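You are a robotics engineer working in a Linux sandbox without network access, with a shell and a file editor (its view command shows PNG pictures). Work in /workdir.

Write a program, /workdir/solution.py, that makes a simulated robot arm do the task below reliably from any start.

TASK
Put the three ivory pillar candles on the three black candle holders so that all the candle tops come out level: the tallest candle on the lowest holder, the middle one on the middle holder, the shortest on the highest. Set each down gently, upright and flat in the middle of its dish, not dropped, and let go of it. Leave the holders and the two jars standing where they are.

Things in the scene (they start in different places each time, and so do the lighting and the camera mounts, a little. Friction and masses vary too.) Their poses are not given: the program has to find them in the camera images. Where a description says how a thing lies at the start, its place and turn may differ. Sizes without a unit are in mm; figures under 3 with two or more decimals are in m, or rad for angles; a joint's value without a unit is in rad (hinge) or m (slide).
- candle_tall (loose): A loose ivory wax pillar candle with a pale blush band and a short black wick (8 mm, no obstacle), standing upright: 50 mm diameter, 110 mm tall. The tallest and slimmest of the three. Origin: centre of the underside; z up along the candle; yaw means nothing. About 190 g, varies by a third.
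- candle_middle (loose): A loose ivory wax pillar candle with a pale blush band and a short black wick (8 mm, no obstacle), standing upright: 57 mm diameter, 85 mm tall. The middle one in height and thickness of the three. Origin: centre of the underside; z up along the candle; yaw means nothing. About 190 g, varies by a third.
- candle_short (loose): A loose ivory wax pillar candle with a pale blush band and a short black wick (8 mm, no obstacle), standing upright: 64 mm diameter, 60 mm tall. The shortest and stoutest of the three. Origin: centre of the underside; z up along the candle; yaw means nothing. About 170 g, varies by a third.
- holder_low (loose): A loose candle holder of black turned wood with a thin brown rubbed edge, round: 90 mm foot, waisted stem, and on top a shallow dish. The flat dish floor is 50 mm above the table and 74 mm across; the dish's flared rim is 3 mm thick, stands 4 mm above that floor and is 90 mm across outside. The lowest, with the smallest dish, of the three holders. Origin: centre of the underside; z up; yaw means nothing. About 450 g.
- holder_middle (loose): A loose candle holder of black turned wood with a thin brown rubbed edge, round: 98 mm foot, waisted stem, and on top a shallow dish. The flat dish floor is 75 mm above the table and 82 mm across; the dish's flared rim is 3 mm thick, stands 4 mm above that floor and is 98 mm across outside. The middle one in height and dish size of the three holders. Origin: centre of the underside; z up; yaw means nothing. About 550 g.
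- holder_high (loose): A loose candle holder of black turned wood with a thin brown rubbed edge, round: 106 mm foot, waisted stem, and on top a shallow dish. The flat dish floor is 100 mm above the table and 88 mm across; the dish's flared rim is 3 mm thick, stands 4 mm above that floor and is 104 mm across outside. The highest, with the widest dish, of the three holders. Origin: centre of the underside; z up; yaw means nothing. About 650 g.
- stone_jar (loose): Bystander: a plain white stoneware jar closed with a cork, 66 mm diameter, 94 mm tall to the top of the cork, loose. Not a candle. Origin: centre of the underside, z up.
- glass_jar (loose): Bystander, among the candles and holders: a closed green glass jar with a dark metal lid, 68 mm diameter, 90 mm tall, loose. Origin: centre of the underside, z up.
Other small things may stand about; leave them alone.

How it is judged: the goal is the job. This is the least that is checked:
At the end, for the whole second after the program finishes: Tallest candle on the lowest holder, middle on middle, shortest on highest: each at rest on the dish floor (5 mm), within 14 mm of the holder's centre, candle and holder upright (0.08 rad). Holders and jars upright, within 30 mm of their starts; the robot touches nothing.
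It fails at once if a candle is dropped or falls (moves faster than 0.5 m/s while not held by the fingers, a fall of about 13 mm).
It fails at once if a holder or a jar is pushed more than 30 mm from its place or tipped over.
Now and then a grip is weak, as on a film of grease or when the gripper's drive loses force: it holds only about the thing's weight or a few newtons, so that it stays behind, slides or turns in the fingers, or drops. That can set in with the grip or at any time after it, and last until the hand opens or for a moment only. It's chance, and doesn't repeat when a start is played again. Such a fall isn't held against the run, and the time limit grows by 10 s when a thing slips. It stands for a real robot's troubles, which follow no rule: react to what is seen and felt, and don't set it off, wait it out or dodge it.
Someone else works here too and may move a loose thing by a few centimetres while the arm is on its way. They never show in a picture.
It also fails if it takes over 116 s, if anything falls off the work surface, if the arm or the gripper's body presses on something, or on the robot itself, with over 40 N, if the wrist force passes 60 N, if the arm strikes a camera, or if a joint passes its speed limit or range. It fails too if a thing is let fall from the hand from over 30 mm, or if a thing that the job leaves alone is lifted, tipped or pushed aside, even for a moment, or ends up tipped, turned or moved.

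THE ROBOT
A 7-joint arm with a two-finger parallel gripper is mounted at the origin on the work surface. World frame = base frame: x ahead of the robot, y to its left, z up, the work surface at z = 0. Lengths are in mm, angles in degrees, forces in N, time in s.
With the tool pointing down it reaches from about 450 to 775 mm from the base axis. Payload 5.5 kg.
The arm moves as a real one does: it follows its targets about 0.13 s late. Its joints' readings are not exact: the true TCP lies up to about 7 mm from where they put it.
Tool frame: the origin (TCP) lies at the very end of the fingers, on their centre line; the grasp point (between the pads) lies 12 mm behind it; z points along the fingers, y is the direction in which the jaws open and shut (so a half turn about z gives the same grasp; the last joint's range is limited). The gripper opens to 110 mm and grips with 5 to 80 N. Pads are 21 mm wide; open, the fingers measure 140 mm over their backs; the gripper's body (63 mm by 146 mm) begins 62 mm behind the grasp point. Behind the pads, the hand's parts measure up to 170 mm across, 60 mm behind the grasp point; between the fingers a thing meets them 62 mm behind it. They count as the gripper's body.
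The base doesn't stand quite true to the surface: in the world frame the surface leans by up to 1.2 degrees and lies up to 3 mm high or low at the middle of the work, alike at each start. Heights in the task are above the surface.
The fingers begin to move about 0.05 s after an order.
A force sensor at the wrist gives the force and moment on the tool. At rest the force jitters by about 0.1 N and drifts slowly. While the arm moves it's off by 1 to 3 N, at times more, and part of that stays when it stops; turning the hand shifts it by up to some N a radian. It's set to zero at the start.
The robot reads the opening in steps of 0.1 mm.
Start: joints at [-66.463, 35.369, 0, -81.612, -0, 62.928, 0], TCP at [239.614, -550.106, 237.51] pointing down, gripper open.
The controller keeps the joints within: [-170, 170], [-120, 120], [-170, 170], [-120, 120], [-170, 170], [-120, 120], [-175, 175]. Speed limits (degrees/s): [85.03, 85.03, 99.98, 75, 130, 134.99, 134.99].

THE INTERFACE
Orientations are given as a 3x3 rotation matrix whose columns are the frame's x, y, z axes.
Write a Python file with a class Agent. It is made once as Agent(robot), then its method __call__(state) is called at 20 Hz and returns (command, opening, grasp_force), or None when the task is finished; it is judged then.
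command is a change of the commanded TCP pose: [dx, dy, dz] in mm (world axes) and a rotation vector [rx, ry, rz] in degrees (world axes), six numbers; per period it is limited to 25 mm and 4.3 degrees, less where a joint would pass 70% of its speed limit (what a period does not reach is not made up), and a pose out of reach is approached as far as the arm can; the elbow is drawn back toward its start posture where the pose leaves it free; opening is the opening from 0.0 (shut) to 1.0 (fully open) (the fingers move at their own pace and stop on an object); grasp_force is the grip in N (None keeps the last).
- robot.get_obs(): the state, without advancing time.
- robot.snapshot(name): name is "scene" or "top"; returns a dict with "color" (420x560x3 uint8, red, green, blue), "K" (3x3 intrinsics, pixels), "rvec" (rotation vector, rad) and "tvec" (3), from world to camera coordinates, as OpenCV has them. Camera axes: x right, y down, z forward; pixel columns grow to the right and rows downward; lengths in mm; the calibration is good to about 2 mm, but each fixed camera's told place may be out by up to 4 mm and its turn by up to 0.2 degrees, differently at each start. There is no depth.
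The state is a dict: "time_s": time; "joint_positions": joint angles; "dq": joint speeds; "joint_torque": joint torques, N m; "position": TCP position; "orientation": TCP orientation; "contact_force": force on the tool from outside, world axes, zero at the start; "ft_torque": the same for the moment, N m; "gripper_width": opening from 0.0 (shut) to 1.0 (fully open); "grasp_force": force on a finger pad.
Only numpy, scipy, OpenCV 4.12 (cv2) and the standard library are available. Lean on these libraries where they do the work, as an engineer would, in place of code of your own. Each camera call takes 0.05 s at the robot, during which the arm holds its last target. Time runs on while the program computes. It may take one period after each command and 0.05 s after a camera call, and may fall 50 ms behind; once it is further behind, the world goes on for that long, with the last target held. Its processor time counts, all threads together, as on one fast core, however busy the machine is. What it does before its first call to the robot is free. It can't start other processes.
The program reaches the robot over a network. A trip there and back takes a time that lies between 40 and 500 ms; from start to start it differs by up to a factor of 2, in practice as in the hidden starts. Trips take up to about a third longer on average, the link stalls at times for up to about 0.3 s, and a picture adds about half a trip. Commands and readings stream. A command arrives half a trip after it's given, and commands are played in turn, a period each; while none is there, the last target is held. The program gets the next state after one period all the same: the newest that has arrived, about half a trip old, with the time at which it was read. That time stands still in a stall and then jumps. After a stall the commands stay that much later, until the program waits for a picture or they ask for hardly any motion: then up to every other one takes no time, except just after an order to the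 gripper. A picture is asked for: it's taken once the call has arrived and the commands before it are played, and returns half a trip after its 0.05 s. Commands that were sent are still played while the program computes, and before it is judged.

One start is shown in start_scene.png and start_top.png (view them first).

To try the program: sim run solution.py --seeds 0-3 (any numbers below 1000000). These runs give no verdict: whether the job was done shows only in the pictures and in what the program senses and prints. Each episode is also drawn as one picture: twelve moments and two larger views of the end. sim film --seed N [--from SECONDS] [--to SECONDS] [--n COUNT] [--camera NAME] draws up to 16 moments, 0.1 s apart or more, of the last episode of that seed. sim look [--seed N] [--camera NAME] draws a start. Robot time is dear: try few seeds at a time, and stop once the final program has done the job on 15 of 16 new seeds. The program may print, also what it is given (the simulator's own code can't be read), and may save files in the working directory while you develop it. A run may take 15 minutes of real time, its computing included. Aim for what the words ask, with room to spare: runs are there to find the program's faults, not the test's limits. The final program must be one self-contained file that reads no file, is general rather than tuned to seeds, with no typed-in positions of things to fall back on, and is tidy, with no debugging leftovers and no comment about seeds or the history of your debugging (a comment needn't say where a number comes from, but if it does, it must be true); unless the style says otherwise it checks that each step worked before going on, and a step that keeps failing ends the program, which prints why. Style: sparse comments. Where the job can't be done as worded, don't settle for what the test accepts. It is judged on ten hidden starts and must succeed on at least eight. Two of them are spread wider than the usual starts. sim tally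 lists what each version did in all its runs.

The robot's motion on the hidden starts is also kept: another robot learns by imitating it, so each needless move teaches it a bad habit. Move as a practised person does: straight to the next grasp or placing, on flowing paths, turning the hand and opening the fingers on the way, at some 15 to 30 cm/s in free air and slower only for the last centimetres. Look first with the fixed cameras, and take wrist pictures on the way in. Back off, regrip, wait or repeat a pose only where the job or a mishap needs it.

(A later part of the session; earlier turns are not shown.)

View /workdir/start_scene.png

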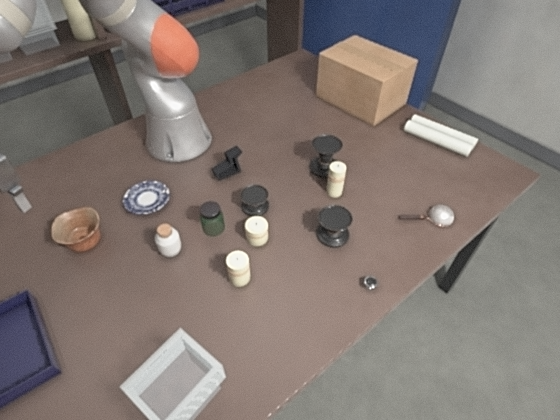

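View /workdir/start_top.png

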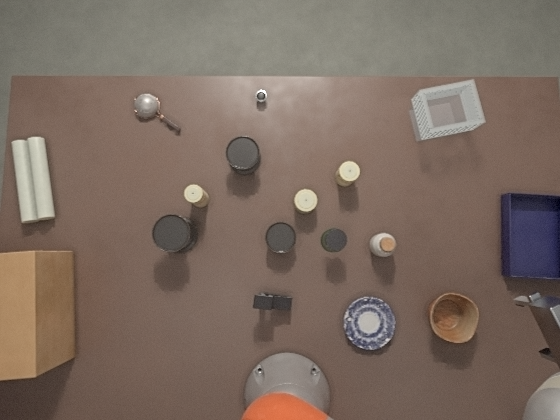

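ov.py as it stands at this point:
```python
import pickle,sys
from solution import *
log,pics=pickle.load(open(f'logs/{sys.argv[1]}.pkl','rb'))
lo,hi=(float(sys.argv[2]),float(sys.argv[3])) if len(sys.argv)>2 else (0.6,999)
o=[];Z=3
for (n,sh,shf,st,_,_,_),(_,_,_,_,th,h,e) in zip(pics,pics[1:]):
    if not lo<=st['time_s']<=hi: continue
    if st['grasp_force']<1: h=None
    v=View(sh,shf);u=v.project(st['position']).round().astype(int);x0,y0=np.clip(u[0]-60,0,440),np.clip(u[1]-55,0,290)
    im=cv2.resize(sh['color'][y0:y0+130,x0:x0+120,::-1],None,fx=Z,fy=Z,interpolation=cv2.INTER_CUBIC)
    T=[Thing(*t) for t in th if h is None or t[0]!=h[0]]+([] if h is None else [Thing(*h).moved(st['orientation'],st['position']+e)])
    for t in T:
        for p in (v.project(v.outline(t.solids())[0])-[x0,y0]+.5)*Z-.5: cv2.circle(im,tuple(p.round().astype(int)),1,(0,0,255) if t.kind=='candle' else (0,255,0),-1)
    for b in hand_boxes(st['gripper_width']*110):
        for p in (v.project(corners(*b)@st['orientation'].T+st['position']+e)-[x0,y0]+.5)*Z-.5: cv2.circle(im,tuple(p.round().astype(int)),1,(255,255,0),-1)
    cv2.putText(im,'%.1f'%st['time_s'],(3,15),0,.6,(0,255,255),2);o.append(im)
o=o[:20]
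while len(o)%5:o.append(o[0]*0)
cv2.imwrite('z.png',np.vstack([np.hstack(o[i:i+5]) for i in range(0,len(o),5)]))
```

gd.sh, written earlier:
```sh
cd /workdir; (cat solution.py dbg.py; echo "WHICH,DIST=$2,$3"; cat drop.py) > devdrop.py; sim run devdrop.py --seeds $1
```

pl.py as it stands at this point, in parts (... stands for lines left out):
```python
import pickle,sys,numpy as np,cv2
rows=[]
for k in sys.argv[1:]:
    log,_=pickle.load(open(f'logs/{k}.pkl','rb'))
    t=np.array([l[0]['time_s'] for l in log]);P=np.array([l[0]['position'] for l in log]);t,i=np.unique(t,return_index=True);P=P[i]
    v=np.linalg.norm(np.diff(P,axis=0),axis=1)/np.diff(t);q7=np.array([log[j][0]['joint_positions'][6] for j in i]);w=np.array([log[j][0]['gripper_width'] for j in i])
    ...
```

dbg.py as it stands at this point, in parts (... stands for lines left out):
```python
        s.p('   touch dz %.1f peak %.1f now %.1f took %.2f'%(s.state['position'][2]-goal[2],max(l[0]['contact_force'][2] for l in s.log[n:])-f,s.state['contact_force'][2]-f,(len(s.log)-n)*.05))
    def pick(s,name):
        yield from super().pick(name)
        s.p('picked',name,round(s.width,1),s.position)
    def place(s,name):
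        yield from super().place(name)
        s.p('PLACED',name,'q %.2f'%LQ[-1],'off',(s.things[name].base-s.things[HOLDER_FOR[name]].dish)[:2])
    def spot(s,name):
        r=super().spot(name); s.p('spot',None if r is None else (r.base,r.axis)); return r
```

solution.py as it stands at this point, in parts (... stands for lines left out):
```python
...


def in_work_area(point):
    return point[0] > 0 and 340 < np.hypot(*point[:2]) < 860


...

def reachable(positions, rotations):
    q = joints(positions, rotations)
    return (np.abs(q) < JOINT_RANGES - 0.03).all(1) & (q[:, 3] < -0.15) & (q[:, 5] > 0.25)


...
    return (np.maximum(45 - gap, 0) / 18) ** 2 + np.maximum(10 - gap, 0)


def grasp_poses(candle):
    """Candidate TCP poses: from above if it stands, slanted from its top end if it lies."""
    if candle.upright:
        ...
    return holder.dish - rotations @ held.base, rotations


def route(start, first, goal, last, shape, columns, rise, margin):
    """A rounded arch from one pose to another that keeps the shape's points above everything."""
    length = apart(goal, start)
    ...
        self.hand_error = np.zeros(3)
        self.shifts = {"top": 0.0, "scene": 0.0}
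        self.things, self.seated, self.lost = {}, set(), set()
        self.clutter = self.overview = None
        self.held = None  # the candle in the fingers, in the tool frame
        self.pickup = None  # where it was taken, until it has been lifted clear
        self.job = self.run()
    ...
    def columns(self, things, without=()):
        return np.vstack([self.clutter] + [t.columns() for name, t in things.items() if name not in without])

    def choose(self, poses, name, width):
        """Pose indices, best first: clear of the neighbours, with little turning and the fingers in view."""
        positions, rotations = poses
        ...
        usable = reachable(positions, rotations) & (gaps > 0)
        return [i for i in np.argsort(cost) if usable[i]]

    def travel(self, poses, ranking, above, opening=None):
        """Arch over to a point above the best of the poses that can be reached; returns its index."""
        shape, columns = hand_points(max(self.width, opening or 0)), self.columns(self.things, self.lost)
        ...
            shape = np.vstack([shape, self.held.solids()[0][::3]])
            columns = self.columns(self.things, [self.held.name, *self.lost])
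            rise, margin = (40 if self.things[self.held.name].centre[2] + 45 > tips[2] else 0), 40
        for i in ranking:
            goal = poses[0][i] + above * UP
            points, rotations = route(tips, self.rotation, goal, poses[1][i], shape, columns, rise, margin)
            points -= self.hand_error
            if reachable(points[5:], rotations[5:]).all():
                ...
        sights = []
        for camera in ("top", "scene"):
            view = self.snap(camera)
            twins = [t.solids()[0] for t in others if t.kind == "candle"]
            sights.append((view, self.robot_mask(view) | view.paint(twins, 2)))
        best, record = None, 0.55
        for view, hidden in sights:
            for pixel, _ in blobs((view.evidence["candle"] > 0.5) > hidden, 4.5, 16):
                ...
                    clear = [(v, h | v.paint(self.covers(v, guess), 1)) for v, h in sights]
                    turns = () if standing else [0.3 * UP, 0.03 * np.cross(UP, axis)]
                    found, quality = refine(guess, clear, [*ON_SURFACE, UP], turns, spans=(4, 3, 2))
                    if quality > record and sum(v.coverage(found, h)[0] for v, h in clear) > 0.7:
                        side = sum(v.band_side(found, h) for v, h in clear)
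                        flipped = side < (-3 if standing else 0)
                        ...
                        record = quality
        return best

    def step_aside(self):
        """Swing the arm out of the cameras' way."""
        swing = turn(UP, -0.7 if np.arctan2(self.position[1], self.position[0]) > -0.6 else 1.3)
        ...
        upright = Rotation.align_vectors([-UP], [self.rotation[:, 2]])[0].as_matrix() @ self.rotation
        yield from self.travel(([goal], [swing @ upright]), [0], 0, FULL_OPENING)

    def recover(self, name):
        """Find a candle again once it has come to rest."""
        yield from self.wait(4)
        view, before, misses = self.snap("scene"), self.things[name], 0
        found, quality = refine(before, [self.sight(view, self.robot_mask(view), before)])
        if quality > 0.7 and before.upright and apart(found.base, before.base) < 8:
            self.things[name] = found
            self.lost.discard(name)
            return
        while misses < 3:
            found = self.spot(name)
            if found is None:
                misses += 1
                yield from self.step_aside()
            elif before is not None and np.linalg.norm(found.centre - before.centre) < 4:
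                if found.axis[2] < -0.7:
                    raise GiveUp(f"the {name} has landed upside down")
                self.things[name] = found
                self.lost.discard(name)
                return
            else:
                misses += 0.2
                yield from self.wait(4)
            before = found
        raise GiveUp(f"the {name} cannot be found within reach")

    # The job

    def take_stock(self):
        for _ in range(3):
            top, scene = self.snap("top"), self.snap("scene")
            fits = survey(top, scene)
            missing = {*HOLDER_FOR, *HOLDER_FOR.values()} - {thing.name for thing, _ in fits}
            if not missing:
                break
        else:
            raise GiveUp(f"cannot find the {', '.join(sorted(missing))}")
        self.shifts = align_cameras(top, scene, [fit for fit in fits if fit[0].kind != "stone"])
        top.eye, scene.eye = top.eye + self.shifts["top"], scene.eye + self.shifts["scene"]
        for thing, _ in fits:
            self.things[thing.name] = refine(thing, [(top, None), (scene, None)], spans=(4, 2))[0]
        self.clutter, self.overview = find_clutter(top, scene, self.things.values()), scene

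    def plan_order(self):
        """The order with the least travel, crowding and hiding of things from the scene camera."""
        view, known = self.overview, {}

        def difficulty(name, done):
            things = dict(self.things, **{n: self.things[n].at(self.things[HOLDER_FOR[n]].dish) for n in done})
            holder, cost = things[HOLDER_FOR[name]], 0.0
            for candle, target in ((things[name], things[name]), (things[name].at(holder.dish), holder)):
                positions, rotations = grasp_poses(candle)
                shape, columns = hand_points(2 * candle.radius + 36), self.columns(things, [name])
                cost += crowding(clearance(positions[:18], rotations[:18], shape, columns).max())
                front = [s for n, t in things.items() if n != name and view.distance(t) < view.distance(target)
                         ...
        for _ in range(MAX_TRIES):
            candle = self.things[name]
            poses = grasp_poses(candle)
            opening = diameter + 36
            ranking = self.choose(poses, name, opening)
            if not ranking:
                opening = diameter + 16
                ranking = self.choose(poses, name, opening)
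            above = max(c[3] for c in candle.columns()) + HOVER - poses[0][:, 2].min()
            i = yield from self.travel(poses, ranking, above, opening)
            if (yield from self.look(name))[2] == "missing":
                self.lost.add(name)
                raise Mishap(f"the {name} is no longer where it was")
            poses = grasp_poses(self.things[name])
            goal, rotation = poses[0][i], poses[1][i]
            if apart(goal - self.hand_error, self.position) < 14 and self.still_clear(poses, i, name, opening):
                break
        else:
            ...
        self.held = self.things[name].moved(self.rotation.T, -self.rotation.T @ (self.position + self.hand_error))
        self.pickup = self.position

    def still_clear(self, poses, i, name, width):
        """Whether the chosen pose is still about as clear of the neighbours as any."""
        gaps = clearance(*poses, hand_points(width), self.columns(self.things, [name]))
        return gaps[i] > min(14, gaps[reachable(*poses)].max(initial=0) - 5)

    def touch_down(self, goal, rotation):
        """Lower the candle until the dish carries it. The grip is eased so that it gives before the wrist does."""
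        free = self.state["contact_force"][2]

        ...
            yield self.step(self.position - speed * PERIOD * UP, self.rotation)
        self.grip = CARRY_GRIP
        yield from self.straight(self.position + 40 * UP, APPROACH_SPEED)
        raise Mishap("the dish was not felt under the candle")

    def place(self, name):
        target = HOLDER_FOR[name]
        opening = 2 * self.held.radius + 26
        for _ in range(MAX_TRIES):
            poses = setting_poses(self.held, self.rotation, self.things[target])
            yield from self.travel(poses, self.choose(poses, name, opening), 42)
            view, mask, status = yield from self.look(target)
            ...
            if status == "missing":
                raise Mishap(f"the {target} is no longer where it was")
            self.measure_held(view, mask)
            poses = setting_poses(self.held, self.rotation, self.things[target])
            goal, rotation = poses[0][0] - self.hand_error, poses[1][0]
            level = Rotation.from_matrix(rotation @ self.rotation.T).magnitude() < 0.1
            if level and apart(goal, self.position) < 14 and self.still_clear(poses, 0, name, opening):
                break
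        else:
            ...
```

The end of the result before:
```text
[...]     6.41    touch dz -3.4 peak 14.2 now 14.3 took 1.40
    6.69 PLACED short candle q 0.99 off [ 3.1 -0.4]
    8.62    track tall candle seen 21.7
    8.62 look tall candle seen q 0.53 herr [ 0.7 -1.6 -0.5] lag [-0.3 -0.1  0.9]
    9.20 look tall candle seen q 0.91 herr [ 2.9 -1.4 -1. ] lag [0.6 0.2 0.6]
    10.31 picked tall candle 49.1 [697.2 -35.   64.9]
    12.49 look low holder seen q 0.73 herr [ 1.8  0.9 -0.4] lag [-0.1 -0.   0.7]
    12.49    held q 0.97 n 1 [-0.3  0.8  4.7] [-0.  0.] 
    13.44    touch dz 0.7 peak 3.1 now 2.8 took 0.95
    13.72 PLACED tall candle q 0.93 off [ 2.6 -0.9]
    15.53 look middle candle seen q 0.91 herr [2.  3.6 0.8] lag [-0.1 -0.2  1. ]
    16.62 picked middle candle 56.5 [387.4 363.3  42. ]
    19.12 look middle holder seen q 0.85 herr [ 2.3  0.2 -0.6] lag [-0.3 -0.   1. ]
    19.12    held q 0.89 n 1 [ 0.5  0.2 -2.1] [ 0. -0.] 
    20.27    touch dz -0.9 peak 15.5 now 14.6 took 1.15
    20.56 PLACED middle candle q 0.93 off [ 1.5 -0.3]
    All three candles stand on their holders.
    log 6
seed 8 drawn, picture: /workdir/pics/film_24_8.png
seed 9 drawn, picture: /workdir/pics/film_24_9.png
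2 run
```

```bash
cd /workdir; cat > up.py <<'E'
import pickle,sys,numpy as np
for a in sys.argv[1:]:
    k,n,t=a.split(',');t=float(t)
    log,pics=pickle.load(open(f'logs/{k}.pkl','rb'))
    p=min(log,key=lambda l:abs(l[0]['time_s']-t))[0]['position']
    th=[x for x in pics if x[3] is None or (x[3]['time_s']<t+.2 and x[4])]
    th=[x for x in pics if x[4]][0][4]
    b=[x for x in th if x[0].startswith(n)][0][3]
    print(a,(p-b).round(),np.linalg.norm(p-b).round(),np.linalg.norm((p-b)[:2]).round())
E
python3 up.py "2,tall c,4.0" "4,tall c,2.3" "5,tall c,2.4" "6,tall c,8.1"; sed -i 's/min()>50/min()>25/' drop.py; sh gd.sh 1 0 150; sh gd.sh 9 2 40
```

```text
2,tall c,4.0 [  -3. -173.  106.] 203.0 173.0
4,tall c,2.3 [-132. -209.  178.] 305.0 248.0
5,tall c,2.4 [-30. -24. 182.] 186.0 39.0
6,tall c,8.1 [-43. -52. 186.] 198.0 67.0
seed 1: ran (8.87 s, 0.72 s of it while the program computed)
  peaks (forces smoothed over 0.04 s; joint_speed as a share of its limit): {'wrist_N': 4.02, 'joint_speed': 0.35}
  printed:
    2.71 look tall candle seen q 0.83 herr [-2.6 -1.1  0.8] lag [-0.1 -0.   0.7]
    3.84 picked tall candle 49.1 [ 449.5 -220.4   60.5]
    5.20 FORCED DROP [473.  -69.5 197.8]
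    5.36    GRIP LOW 0.0 50.7
    Trying again: the tall candle slipped out of the fingers
    6.53 spot (array([450.9,   7. ,  24.6]), array([-1., -0.,  0.]))
    7.30 spot (array([450.9,   7. ,  24.6]), array([-1., -0.,  0.]))
    Stopped: no clear, reachable pose for the hand
    log 7
seed 1 drawn, picture: /workdir/pics/film_25_1.png
1 run
seed 9: ran (25.77 s, 2.06 s of it while the program computed)
  peaks (forces smoothed over 0.04 s; joint_speed as a share of its limit): {'wrist_N': 12.56, 'joint_speed': 0.56}; upsets: ['candle_tall was moved 22 mm at 8.2 s']
  printed:
    2.28 look short candle seen q 0.93 herr [-1.2 -3.4  0.3] lag [-0.2  0.1  1. ]
    3.28 picked short candle 63.6 [ 512.9 -403.8   20.3]
    4.97 look high holder seen q 0.78 herr [-2.  -3.   0.3] lag [-0.2 -0.   0.9]
    4.97    held q 0.97 n 1 [-0.   0.4  2.4] [0. 0.] 
    6.42    touch dz -3.9 peak 13.6 now 12.9 took 1.45
    6.76 PLACED short candle q 0.99 off [ 4.3 -0.7]
    8.68    track tall candle seen 21.5
    8.68 look tall candle seen q 0.28 herr [ 0.7 -1.6 -0.5] lag [-0.3 -0.1  1.1]
    9.26 look tall candle seen q 0.91 herr [ 2.3 -0.9 -0.7] lag [0.6 0.2 0.7]
    10.36 picked tall candle 49.1 [697.6 -35.5  64.7]
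    12.53 look low holder seen q 0.77 herr [1.2 1.4 0.1] lag [-0.1 -0.1  0.9]
    12.53    held q 0.97 n 1 [0.4 1.4 2.3] [ 0. -0.] 
    13.93    touch dz -3.3 peak 13.8 now 13.1 took 1.40
    14.28 PLACED tall candle q 0.97 off [ 2.6 -2.9]
    16.02 look middle candle seen q 0.94 herr [2.  3.6 0.8] lag [-0.1 -0.2  1. ]
    17.22 picked middle candle 56.5 [387.3 363.3  42. ]
    18.12 FORCED DROP [418.4 337.5 166.8]
    18.27    GRIP LOW 0.0 57.0
    Trying again: the middle candle slipped out of the fingers
    19.39 spot (array([384.4, 642.9,  35.6]), array([0., 1., 0.]))
    20.09 spot (array([385.8, 659. ,  35.7]), array([-0.,  1.,  0.]))
    20.80 spot (array([385.6, 724.8,  35.6]), array([-0., -1.,  0.]))
    21.49 spot (array([384.1, 645.2,  35.7]), array([0., 1., 0.]))
    22.19 spot (array([385.6, 722.5,  35.5]), array([-0., -1.,  0.]))
    22.87 spot (array([385.8, 709. ,  35.4]), array([-0., -1.,  0.]))
    23.53 spot (array([384.8, 647.1,  35.7]), array([ 0.,  1., -0.]))
    24.20 spot (array([384.9, 648. ,  35.6]), array([0., 1., 0.]))
    Stopped: no clear, reachable pose for the hand
    log 8
seed 9 drawn, picture: /workdir/pics/film_26_9.png
1 run
```

```bash
cd /workdir; sim film --seed 9 --from 18 --to 21 --n 12 --camera scene; python3 -c "
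import pickle,cv2,numpy as np
o=[]
for k in (7,8):
  l,p=pickle.load(open(f'logs/{k}.pkl','rb'));o.append(np.hstack([x[1]['color'][...,::-1] for x in p[-3:-1]]))
cv2.imwrite('z.png',cv2.resize(np.vstack(o),None,fx=1.5,fy=1.5))"; cp $(ls -t pics/*|head -1) z2.png
```

View /workdir/z.png

View /workdir/z2.png

```text
picture: /workdir/pics/part_0_9.png
```

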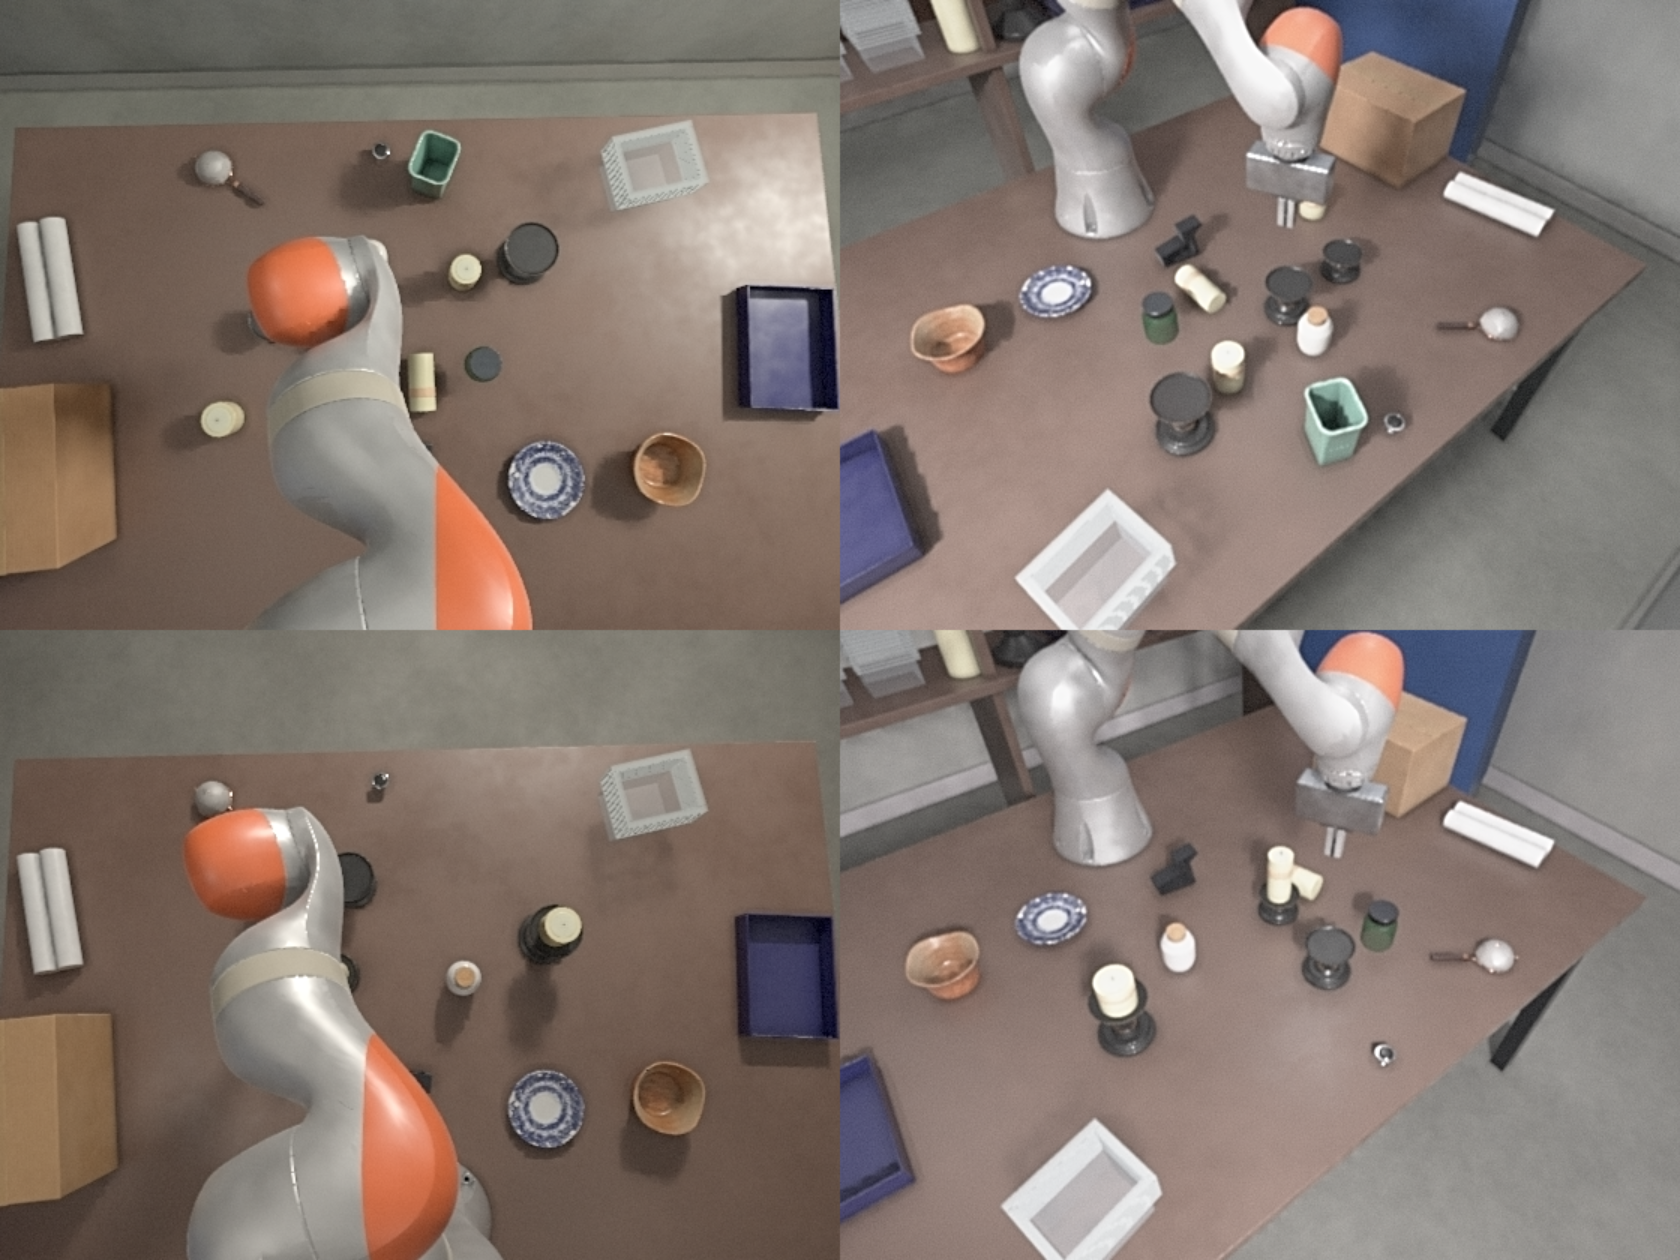

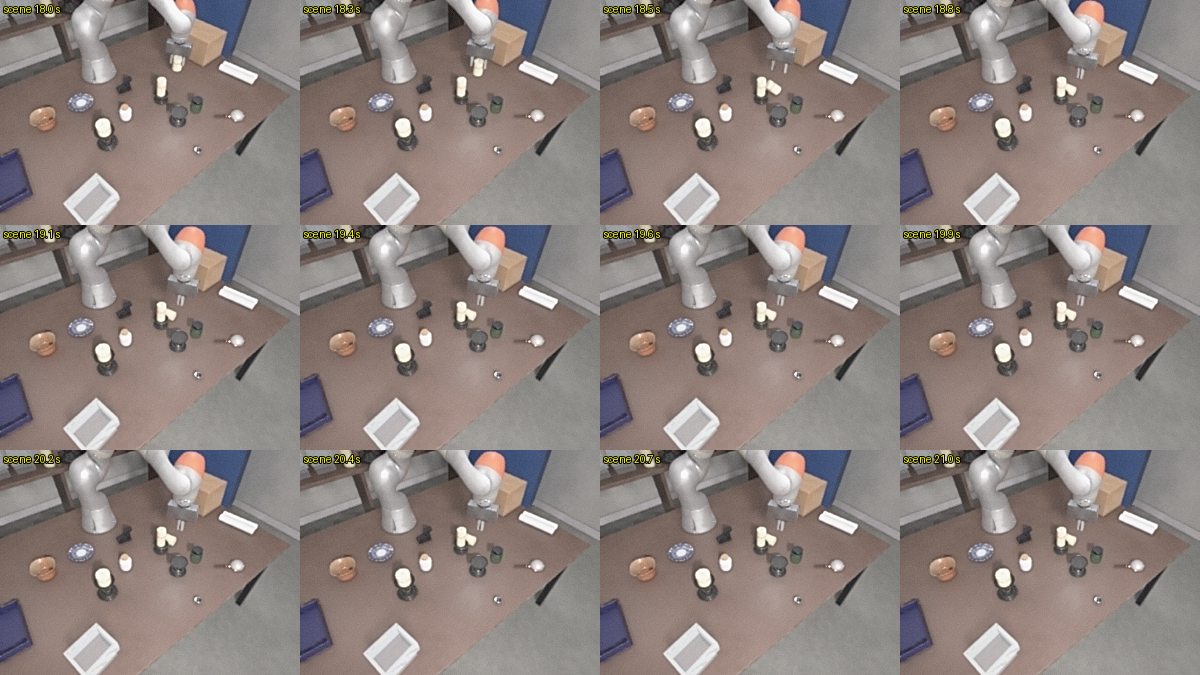

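```bash
cd /workdir; python3 - <<'E'
s=open('solution.py').read()
def rep(a,b):
    global s
    assert s.count(a)==1,a
    s=s.replace(a,b)
def span(a,b,new):
    global s
    i=s.index(a);j=s.index(b,i);s=s[:i]+new+s[j:]
rep("JOINT_RANGES - 0.03","JOINT_RANGES - 0.015")
span("def grasp_poses(","def route(",'''def spins(axis):
    return Rotation.from_rotvec(np.outer(np.radians(np.arange(0, 360, 10)), axis)).as_matrix()


def grasp_poses(candle):
    """Candidate TCP positions, orientations and drawbacks, the plainest first.

    A standing candle is best taken deep and from straight above. A lying one is best taken at a slant
    from its top end, so that the hand slants no more than that when it stands the candle up.
    """
    if candle.upright:
        up = candle.axis
        jaws = spins(up) @ unit(np.cross(up, AXES[0]))
        deep = min(34, 0.38 * candle.height)
        options = [(deep, 0, 0), (11, 0, 2), (min(deep, 28), 0.3, 6)]
    else:
        up = unit(UP - candle.axis[2] * candle.axis)
        jaws = np.outer([1, -1], np.cross(up, candle.axis))
        depth = min(candle.height / 2 - 3, 38)
        options = [(depth, slant, 6 * abs(slant - 0.8)) for slant in (0.8, 0.95, 0.6, 0.25, 0, -0.3, -0.55)]
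    positions, rotations, drawbacks = [], [], []
    for depth, slant, drawback in options:
        toward = np.cross(jaws, up) if candle.upright else np.tile(candle.axis, (2, 1))
        along = -np.cos(slant) * up - np.sin(slant) * toward
        positions.append(candle.base + (candle.height - depth) * candle.axis + PAD_DEPTH * along)
        rotations.append(np.stack([np.cross(jaws, along), jaws, along], axis=2))
        drawbacks += [drawback] * len(jaws)
    return np.vstack(positions), np.vstack(rotations), np.array(drawbacks, float)


def resting_poses(held, rotation, floor, standing=True):
    """Candidate TCP poses that rest the held candle on a point, the least turned first."""
    now = rotation @ held.axis
    axis = SURFACE_NORMAL if standing else unit(now - (now @ SURFACE_NORMAL) * SURFACE_NORMAL)
    rotations = spins(SURFACE_NORMAL) @ Rotation.align_vectors([axis], [now])[0].as_matrix() @ rotation
    centre = floor + SURFACE_NORMAL * (held.height / 2 if standing else held.radius)
    return centre - rotations @ held.centre, rotations, np.zeros(len(rotations))


''')
span("    def choose(self","    def travel(",'''    def costs(self, poses, name, width):
        """Low for poses clear of the neighbours, with little turning and the fingers in view; infinite if unusable."""
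        positions, rotations, drawbacks = poses
        gaps = clearance(positions, rotations, hand_points(width), self.columns(self.things, [name, *self.lost]))
        turning = Rotation.from_matrix(rotations @ self.rotation.T).magnitude()
        end_on = np.abs(rotations[:, :, 1] @ unit((self.overview["scene"].eye - positions[0]) * FLAT))
        cost = drawbacks + crowding(gaps) + 0.6 * turning + 0.6 * end_on ** 4
        return np.where(reachable(positions, rotations) & (gaps > 0), cost, np.inf)

    def still_good(self, poses, i, name, width):
        costs = self.costs(poses, name, width)
        return costs[i] < costs.min() + 2

''')
rep("def travel(self, poses, ranking, above, opening=None):","def travel(self, poses, costs, above, opening=None):")
rep("        for i in ranking:\n            goal = poses[0][i] + above * UP\n","        above = np.broadcast_to(above, len(costs))\n        for i in np.argsort(costs)[:np.isfinite(costs).sum()]:\n            goal = poses[0][i] + above[i] * UP\n")
span("    def still_clear(","    def touch_down","")
span("            opening = diameter + 36\n","            if (yield from self.look(name))",'''            opening = min(diameter + 36, diameter + 18, key=lambda w: self.costs(poses, name, w).min() - w / 6)
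            above = max(column[3] for column in candle.columns()) + HOVER - poses[0][:, 2]
            i = yield from self.travel(poses, self.costs(poses, name, opening), above, opening)
''')
rep("self.still_clear(poses, i, name, opening)","self.still_good(poses, i, name, opening)")
rep("self.still_clear(poses, 0, name, opening)","self.still_good(poses, 0, name, opening)")
rep('''            poses = setting_poses(self.held, self.rotation, self.things[target])
            yield from self.travel(poses, self.choose(poses, name, opening), 42)
''','''            poses = resting_poses(self.held, self.rotation, self.things[target].dish)
            costs, slant = self.costs(poses, name, opening), np.arccos(-poses[1][0, 2, 2])
            if slant > 1.05 or (slant > 0.5 and np.isinf(costs.min())):
                return (yield from self.lay_down(name, opening))
            yield from self.travel(poses, costs, 42)
''')
rep("poses = setting_poses(self.held, self.rotation, self.things[target])","poses = resting_poses(self.held, self.rotation, self.things[target].dish)")
rep("    def place(self, name):",'''    def lay_down(self, name, opening):
        """Lay an awkwardly held candle in the open, turned so that it can be taken at a slant."""
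        azimuth, reach = np.mgrid[-0.9:0.9:25j, 500:700:5j].reshape(2, -1)
        spots = np.c_[reach * np.cos(azimuth), reach * np.sin(azimuth), 0 * reach]
        room = side_gaps(spots, self.columns(self.things, [name])).min(1)
        spot = on_surface(spots[np.argmax(np.minimum(room, 130) - 0.08 * apart(spots, self.position))])
        poses = resting_poses(self.held, self.rotation, spot, standing=False)
        costs = self.costs(poses, name, opening)
        for i, (position, rotation, _) in enumerate(zip(*poses)):
            slanted = [part[:6] for part in grasp_poses(self.held.moved(rotation, position))]
            costs[i] += self.costs(slanted, name, opening + 10).min()
        i = yield from self.travel(poses, costs, 40)
        yield from self.settle()
        yield from self.touch_down(poses[0][i] - self.hand_error, poses[1][i])
        self.things[name] = self.held.moved(poses[1][i], poses[0][i])
        yield from self.open_fingers(opening)
        yield from self.straight(self.position + 60 * UP, TRAVEL_SPEED)

    def place(self, name):''')
rep('"the dish was not felt under the candle"','"nothing was felt under the candle"')
rep("until the dish carries it. The grip is eased so that it gives before the wrist does.","until it is carried, with the grip eased so that it cannot be pressed hard.")
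rep("positions, rotations = grasp_poses(candle)\n                shape","positions, rotations, _ = grasp_poses(candle)\n                shape")
rep("view, known = self.overview, {}",'view, known = self.overview["scene"], {}')
rep('''        self.clutter, self.overview = find_clutter(top, scene, self.things.values()), scene
''','''        self.clutter = find_clutter(top, scene, self.things.values())
        self.overview = {"top": top, "scene": scene}
        for camera, view in self.overview.items():
            known = view.paint([solid for thing in self.things.values() for solid in thing.solids()], 4)
            self.lookalikes[camera] = ((view.evidence["candle"] > 0.25) > known).astype(np.uint8)
''')
rep("        self.clutter = self.overview = None\n","        self.clutter, self.overview, self.lookalikes = None, {}, {}\n")
rep('''            twins = [t.solids()[0] for t in others if t.kind == "candle"]
            sights.append((view, self.robot_mask(view) | view.paint(twins, 2)))
''','''            pale = view.paint([s for t in others if t.kind in ("candle", "stone") for s in t.solids()], 2)
            sights.append((view, self.robot_mask(view) | pale | self.lookalikes[camera]))
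''')
rep("if quality > record and sum(v.coverage(found, h)[0] for v, h in clear) > 0.7:","if quality > record and clear[0][0].coverage(found, clear[0][1])[0] > 0.6:")
rep("best, record = None, 0.55","best, record = None, 0.6")
span("    def step_aside(","    def recover(",'''    def step_aside(self, azimuth):
        """Swing the arm out of the cameras' way."""
        swing = turn(UP, azimuth - np.arctan2(self.position[1], self.position[0]))
        goal = swing @ (560 * unit(self.position * FLAT)) + 250 * UP
        level = Rotation.align_vectors([-UP], [self.rotation[:, 2]])[0].as_matrix() @ self.rotation
        yield from self.travel(([goal], [swing @ level]), np.zeros(1), 0, FULL_OPENING)

''')
span("        yield from self.wait(4)\n        view, before","    # The job",'''        yield from self.wait(4)
        view, before = self.snap("scene"), self.things[name]
        found, quality = refine(before, [self.sight(view, self.robot_mask(view), before)])
        if quality < 0.7 or not before.upright or apart(found.base, before.base) > 8:
            azimuth = np.arctan2(self.position[1], self.position[0])
            vantages = [azimuth + 0.7, azimuth - 0.9] if azimuth < 0.4 else [azimuth - 0.8, -1.1]
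            before = None
            for _ in range(12):
                found = self.spot(name)
                if found and before and np.linalg.norm(found.centre - before.centre) < 4:
                    break
                if not found:
                    if not vantages:
                        raise GiveUp(f"the {name} cannot be found within reach")
                    yield from self.step_aside(np.clip(vantages.pop(0), -1.2, 1.1))
                yield from self.wait(3)
                before = found
            else:
                raise GiveUp(f"the {name} does not come to rest")
        if found.axis[2] < -0.7:
            raise GiveUp(f"the {name} has landed upside down")
        self.things[name] = found
        self.lost.discard(name)

''')
rep("return point[0] > 0 and 340 < np.hypot(*point[:2]) < 860","return point[0] > 0 and 320 < np.hypot(*point[:2]) < 860")
open('solution.py','w').write(s)
s=open('dbg.py').read()
rep('''        yield from super().place(name)
''','''        yield from super().place(name)
        if name not in s.seated: s.p('LAID',s.things[name].base,s.things[name].axis); return
''')
rep("s.p('picked',name,round(s.width,1),s.position)","s.p('picked',name,round(s.width,1),s.position,'slant %.0f'%np.degrees(np.arccos(-s.rotation[2,2])),'gap %.0f'%clearance(s.position[None]+s.hand_error,s.rotation[None],hand_points(s.width+36),s.columns(s.things,[name]))[0])")
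open('dbg.py','w').write(s)
E
sh gd.sh 1 0 150; sh gd.sh 9 2 40
```

```text
seed 1: ran (42.48 s, 0.85 s of it while the program computed)
  peaks (forces smoothed over 0.04 s; joint_speed as a share of its limit): {'wrist_N': 14.01, 'joint_speed': 0.7}
  printed:
    2.74 look tall candle seen q 0.83 herr [-2.6 -1.1  0.8] lag [-0.2 -0.   0.9]
    3.94 picked tall candle 49.1 [ 449.5 -220.5   60.5] slant 1 gap 46
    5.30 FORCED DROP [473.2 -67.5 197.9]
    5.45    GRIP LOW 0.0 50.7
    Trying again: the tall candle slipped out of the fingers
    6.63 spot None
    9.03 spot (array([450.1,  13.7,  24.5]), array([-1. , -0.1,  0. ]))
    9.64 spot (array([450.3,  13.5,  24.8]), array([-1. , -0.1, -0. ]))
    12.26 look tall candle seen q 0.90 herr [-0.7  0.5  0.4] lag [-0.1  0.2  0.9]
    13.31 picked tall candle 49.1 [375.1   6.7  12.9] slant 17 gap 16
    17.52    touch dz -1.7 peak 13.7 now 13.0 took 1.25
    18.36 LAID [ 398.9 -229.3   22.2] [ 0.2 -1.  -0. ]
    20.07 look tall candle seen q 0.87 herr [-2.3 -0.5  0.7] lag [ 0.1 -0.2 -0.2]
    21.11 picked tall candle 49.1 [ 415.6 -291.3   12.4] slant 46 gap 60
    24.62 look low holder seen q 0.71 herr [1.3 1.3 0.1] lag [-0.5 -2.3  0.5]
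    24.62    held q 0.88 n 1 [ 1.9 -0.6 -2.2] [39.9 -0. ] 
    25.88    touch dz 2.6 peak 15.0 now 15.8 took 1.25
    26.25 PLACED tall candle q 0.95 off [-1.2 -0. ]
    28.21 look short candle seen q 0.89 herr [-0.   4.1  1.9] lag [-0.3 -2.4  0.7]
    29.26 picked short candle 63.4 [333.2 387.1  27.2] slant 1 gap 60
    32.63 look high holder seen q 0.76 herr [-2.9 -1.4  0.6] lag [-0.6 -2.   0.4]
    32.63    held q 0.95 n 1 [-1.4 -0.2 -3.8] [-0. -0.] 
    33.69    touch dz 0.4 peak 15.2 now 14.3 took 1.05
    34.05 PLACED short candle q 0.93 off [-0.7 -3.5]
    35.58 look middle candle seen q 0.68 herr [-1.5 -1.9  0. ] lag [-0.4 -2.3  0.4]
    36.67 picked middle candle 56.1 [609.4 -80.5  39.9] slant 1 gap 39
    38.45 look middle holder seen q 0.79 herr [0. 0. 0.] lag [-0.4 -2.3  0.4]
    38.45    held q 0.85 n 1 [-0.2  0.4 -1.4] [ 0. -0.] 
    39.55    touch dz -0.7 peak 15.3 now 15.1 took 1.10
    39.97 PLACED middle candle q 0.84 off [ 0.6 -1.6]
    All three candles stand on their holders.
    log 9
seed 1 drawn, picture: /workdir/pics/film_27_1.png
1 run
seed 9: ran (30.97 s, 0.57 s of it while the program computed)
  peaks (forces smoothed over 0.04 s; joint_speed as a share of its limit): {'wrist_N': 12.64, 'joint_speed': 0.56}; upsets: ['candle_tall was moved 22 mm at 8.1 s']
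  printed:
    2.33 look short candle seen q 0.93 herr [-1.2 -3.4  0.3] lag [-0.2  0.1  1. ]
    3.33 picked short candle 63.6 [ 512.9 -403.9   20.3] slant 1 gap 44
    5.01 look high holder seen q 0.76 herr [-0.9 -2.8 -0. ] lag [-0.2 -0.   1.1]
    5.01    held q 0.97 n 1 [-0.1  0.1  1.2] [-0.  0.] 
    6.41    touch dz -3.4 peak 14.3 now 14.4 took 1.40
    6.69 PLACED short candle q 0.97 off [ 3.1 -0.3]
    8.62    track tall candle seen 21.7
    8.62 look tall candle seen q 0.52 herr [ 0.7 -1.6 -0.5] lag [-0.3 -0.1  0.9]
    9.20 look tall candle seen q 0.92 herr [ 2.3 -0.9 -0.7] lag [0.6 0.2 0.6]
    10.31 picked tall candle 49.1 [697.8 -35.5  64.7] slant 1 gap 60
    12.49 look low holder seen q 0.71 herr [ 1.8  0.9 -0.4] lag [-0.1 -0.   0.7]
    12.49    held q 0.93 n 1 [0.4 1.1 1.5] [ 0. -0.] 
    13.79    touch dz -2.5 peak 13.5 now 13.0 took 1.30
    14.07 PLACED tall candle q 0.92 off [ 3.3 -1.1]
    15.80 look middle candle seen q 0.93 herr [2.  3.6 0.8] lag [-0.1 -0.2  1.2]
    16.91 picked middle candle 56.5 [387.3 363.3  43.7] slant 1 gap 60
    17.86 FORCED DROP [425.  332.  173.9]
    18.06    GRIP LOW 0.0 61.4
    Trying again: the middle candle slipped out of the fingers
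    19.12 spot None
    21.67 spot (array([493.1, 284.5,   3.5]), array([-0., -0.,  1.]))
    22.18 spot (array([493.1, 284.6,   3.4]), array([-0., -0.,  1.]))
    24.02 look middle candle seen q 0.96 herr [1.9 2.1 0.2] lag [-0.2 -0.   1. ]
    25.12 picked middle candle 56.6 [490.1 282.7  43.9] slant 1 gap 33
    27.23 look middle holder seen q 0.84 herr [ 2.3  0.2 -0.6] lag [-0.3 -0.   0.8]
    27.23    held q 0.89 n 1 [ 0.3  0.3 -0.9] [-0.  0.] 
    28.38    touch dz -0.9 peak 14.9 now 15.1 took 1.15
    28.67 PLACED middle candle q 0.98 off [ 0.5 -0.8]
    All three candles stand on their holders.
    log 10
seed 9 drawn, picture: /workdir/pics/film_28_9.png
1 run
```

View /workdir/pics/film_27_1.png

```bash
cd /workdir; python3 ov.py 9 12 42; python3 - <<'E'
import pickle,numpy as np
from solution import *
np.set_printoptions(precision=0,suppress=True,linewidth=200)
log,_=pickle.load(open('logs/9.pkl','rb'))
for st,p,*_ in log[::4]:
  if 21<st['time_s']<28.5: print('%.1f'%st['time_s'],st['joint_positions'],np.degrees(joints(st['position'][None],st['orientation'][None]))[0],st['dq']/np.degrees(JOINT_SPEEDS)*100)
E
```

View /workdir/z.png

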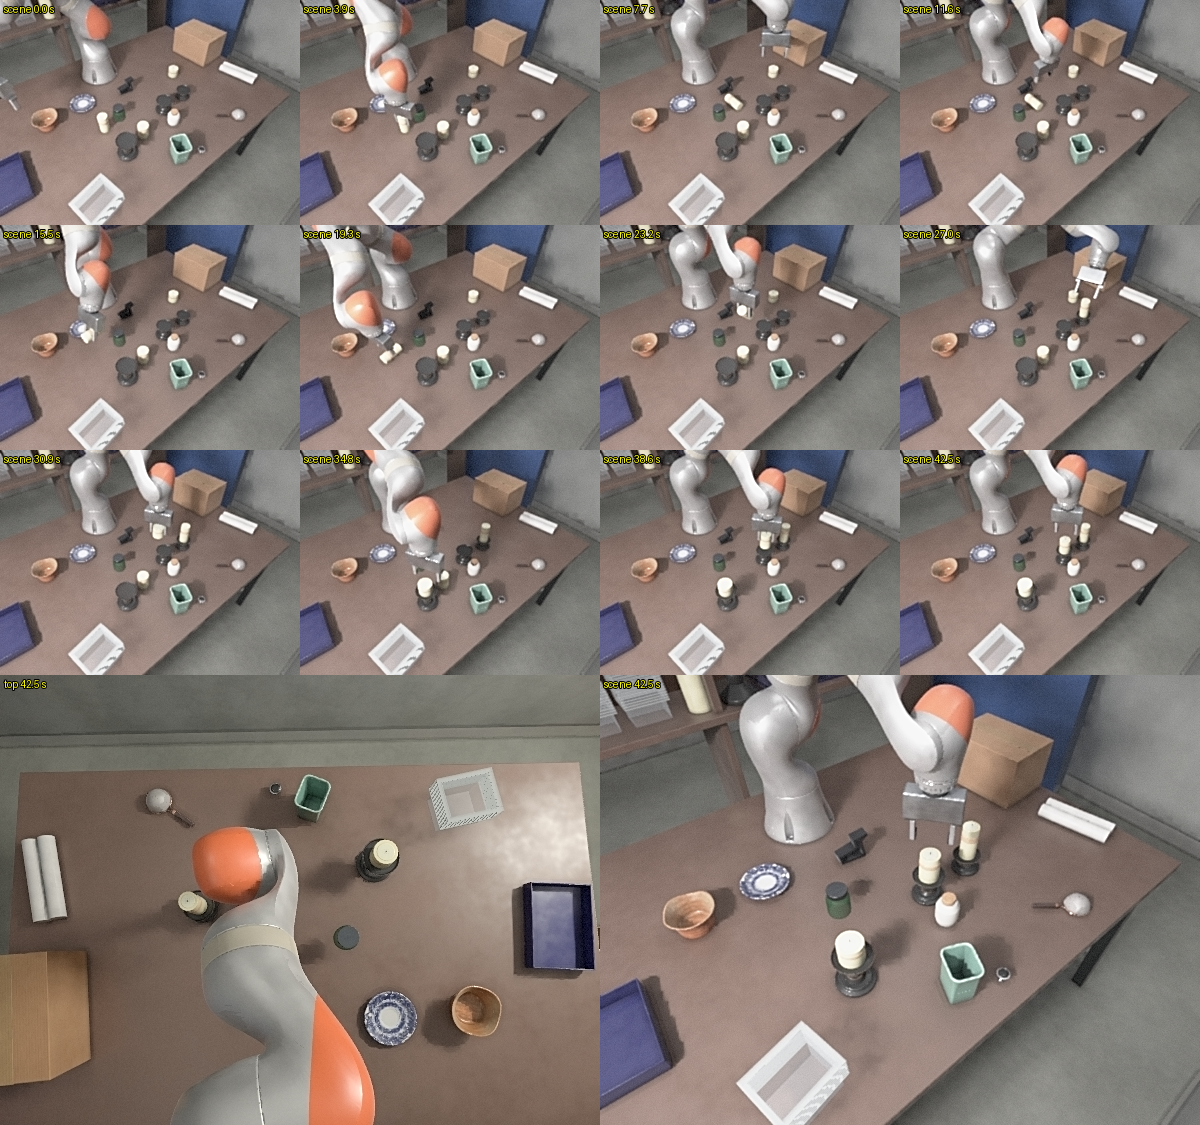

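```text
21.2 [ -56.   72.   17.  -65.    7.   84. -150.] [ -47.   71.    0.  -65.   22.   86. -159.] [ 2. -1. -3.  0.  2.  0. -1.]
21.4 [ -56.   72.   17.  -65.    7.   84. -151.] [ -47.   71.    0.  -65.   22.   86. -159.] [ 1. -5. -3. -3.  3.  2. -1.]
21.6 [ -56.   70.   16.  -66.    8.   85. -150.] [ -47.   68.    0.  -66.   21.   88. -159.] [ -0. -24.  -1. -12.   4.   8.   2.]
21.8 [ -56.   64.   17.  -68.    9.   88. -149.] [ -47.   63.    0.  -68.   22.   90. -158.] [  1. -33.   1. -16.   5.  10.   5.]
22.0 [ -55.   59.   17.  -72.   11.   89. -148.] [ -45.   58.    0.  -72.   22.   91. -156.] [ 12. -37.   4. -42.   7. -10.   9.]
22.2 [ -52.   52.   18.  -81.   12.   82. -145.] [ -40.   51.    0.  -81.   24.   85. -154.] [ 25. -39.   3. -58.   4. -32.  11.]
22.4 [ -46.   45.   18.  -89.   13.   72. -141.] [ -34.   44.    0.  -89.   24.   75. -150.] [ 37. -44.   1. -58.  -1. -39.  17.]
22.6 [ -39.   38.   18.  -97.   11.   62. -135.] [ -26.   37.    0.  -97.   22.   65. -144.] [ 53. -43.  -4. -50. -10. -39.  30.]
22.8 [ -28.   31.   16. -103.    7.   53. -125.] [ -16.   30.    0. -103.   17.   54. -133.] [ 67. -30. -12. -30. -22. -28.  43.]
23.0 [ -17.   28.   13. -107.   -0.   47. -112.] [  -6.   27.    0. -107.    8.   47. -119.] [ 70. -16. -16. -14. -32. -15.  51.]
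23.2 [  -5.   26.   10. -108.   -9.   44.  -98.] [   3.   26.    0. -108.   -3.   44. -104.] [ 69.  -4. -19.  -2. -34.  -3.  51.]
23.4 [   7.   26.    6. -107.  -18.   45.  -84.] [  12.   26.    0. -107.  -15.   45.  -87.] [ 69.   6. -18.  10. -36.   9.  51.]
23.6 [  19.   28.    3. -105.  -27.   49.  -70.] [  21.   28.    0. -105.  -26.   49.  -72.] [ 70.  20. -14.  26. -33.  23.  48.]
23.8 [  29.   32.    0. -100.  -34.   56.  -60.] [  30.   32.    0. -100.  -34.   56.  -60.] [ 64.  33. -12.  46. -22.  33.  33.]
24.0 [ 39.  39.  -2. -91. -38.  66. -53.] [ 38.  39.   0. -91. -39.  67. -53.] [42. 35. -8. 57. -6. 31. 11.]
24.2 [ 45.  45.  -3. -82. -38.  73. -52.] [ 43.  45.   0. -82. -40.  74. -51.] [25. 36. -5. 57.  2. 20.  3.]
24.4 [ 48.  50.  -4. -76. -38.  75. -51.] [ 45.  50.   0. -76. -41.  77. -49.] [ 9. 25. -5. 17.  3. -3.  4.]
24.7 [ 49.  53.  -6. -75. -36.  74. -50.] [ 45.  53.   0. -75. -41.  76. -48.] [ 1.  0. -1.  0.  0. -0. -0.]
24.9 [ 50.  53.  -7. -76. -36.  73. -50.] [ 46.  53.   0. -76. -41.  75. -47.] [ 5.  3. -5. -9.  2. -6.  3.]
25.1 [ 50.  55.  -8. -76. -35.  71. -49.] [ 46.  55.   0. -76. -41.  74. -46.] [ 4. 12. -5. -0.  2. -7.  3.]
25.3 [ 51.  56.  -8. -76. -35.  70. -49.] [ 46.  56.   0. -76. -41.  73. -45.] [ 3.  2. -4.  0.  3. -2. -1.]
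25.5 [ 51.  56.  -9. -76. -34.  70. -49.] [ 46.  56.   0. -76. -41.  73. -45.] [ 3.  3. -4.  0.  2. -2. -0.]
25.7 [ 52.  57. -10. -76. -33.  69. -49.] [ 46.  56.   0. -76. -41.  73. -45.] [ 3.  0. -4.  0.  2. -1. -1.]
26.1 [ 52.  57. -11. -76. -32.  69. -50.] [ 46.  56.   0. -76. -41.  73. -45.] [ 1.  0. -1.  0.  1. -0. -0.]
26.3 [ 53.  57. -12. -76. -32.  69. -50.] [ 46.  56.   0. -76. -41.  73. -45.] [ 2.  0. -2. -0.  2. -1. -1.]
26.5 [ 53.  57. -12. -76. -32.  69. -50.] [ 46.  56.   0. -76. -41.  73. -45.] [ 2. -5. -3. -1.  2.  2. -3.]
26.7 [ 53.  55. -13. -76. -31.  71. -52.] [ 46.  54.   0. -76. -41.  74. -46.] [  2. -21.  -3.  -1.   2.  10.  -9.]
26.8 [ 54.  53. -13. -76. -31.  72. -53.] [ 46.  52.   0. -76. -41.  76. -48.] [  4. -25.  -3.  -0.   2.  13.  -9.]
27.1 [ 55.  48. -13. -78. -30.  74. -54.] [ 47.  48.   0. -78. -38.  78. -49.] [  5. -18.   7. -19.   9.  -5.   0.]
27.3 [ 55.  43. -10. -83. -25.  69. -55.] [ 48.  43.   0. -83. -31.  71. -51.] [-14. -34.  23. -48.  26. -31. -10.]
27.5 [ 51.  38.  -4. -91. -17.  60. -60.] [ 48.  38.   0. -91. -20.  60. -58.] [-31. -28.  30. -51.  34. -39. -24.]
27.7 [ 46.  34.   2. -98.  -9.  50. -66.] [ 47.  34.   0. -98.  -8.  50. -67.] [-25.  -9.  27. -42.  29. -35. -21.]
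27.9 [  44.   35.    5. -103.   -4.   42.  -69.] [  48.   35.    0. -103.    0.   42.  -72.] [  7.  17.   4. -15.   5. -22.   2.]
28.4 [  46.   39.    4. -104.   -3.   37.  -68.] [  49.   39.    0. -104.    1.   37.  -72.] [ 0.  1. -0. -0.  0. -0. -0.]
```

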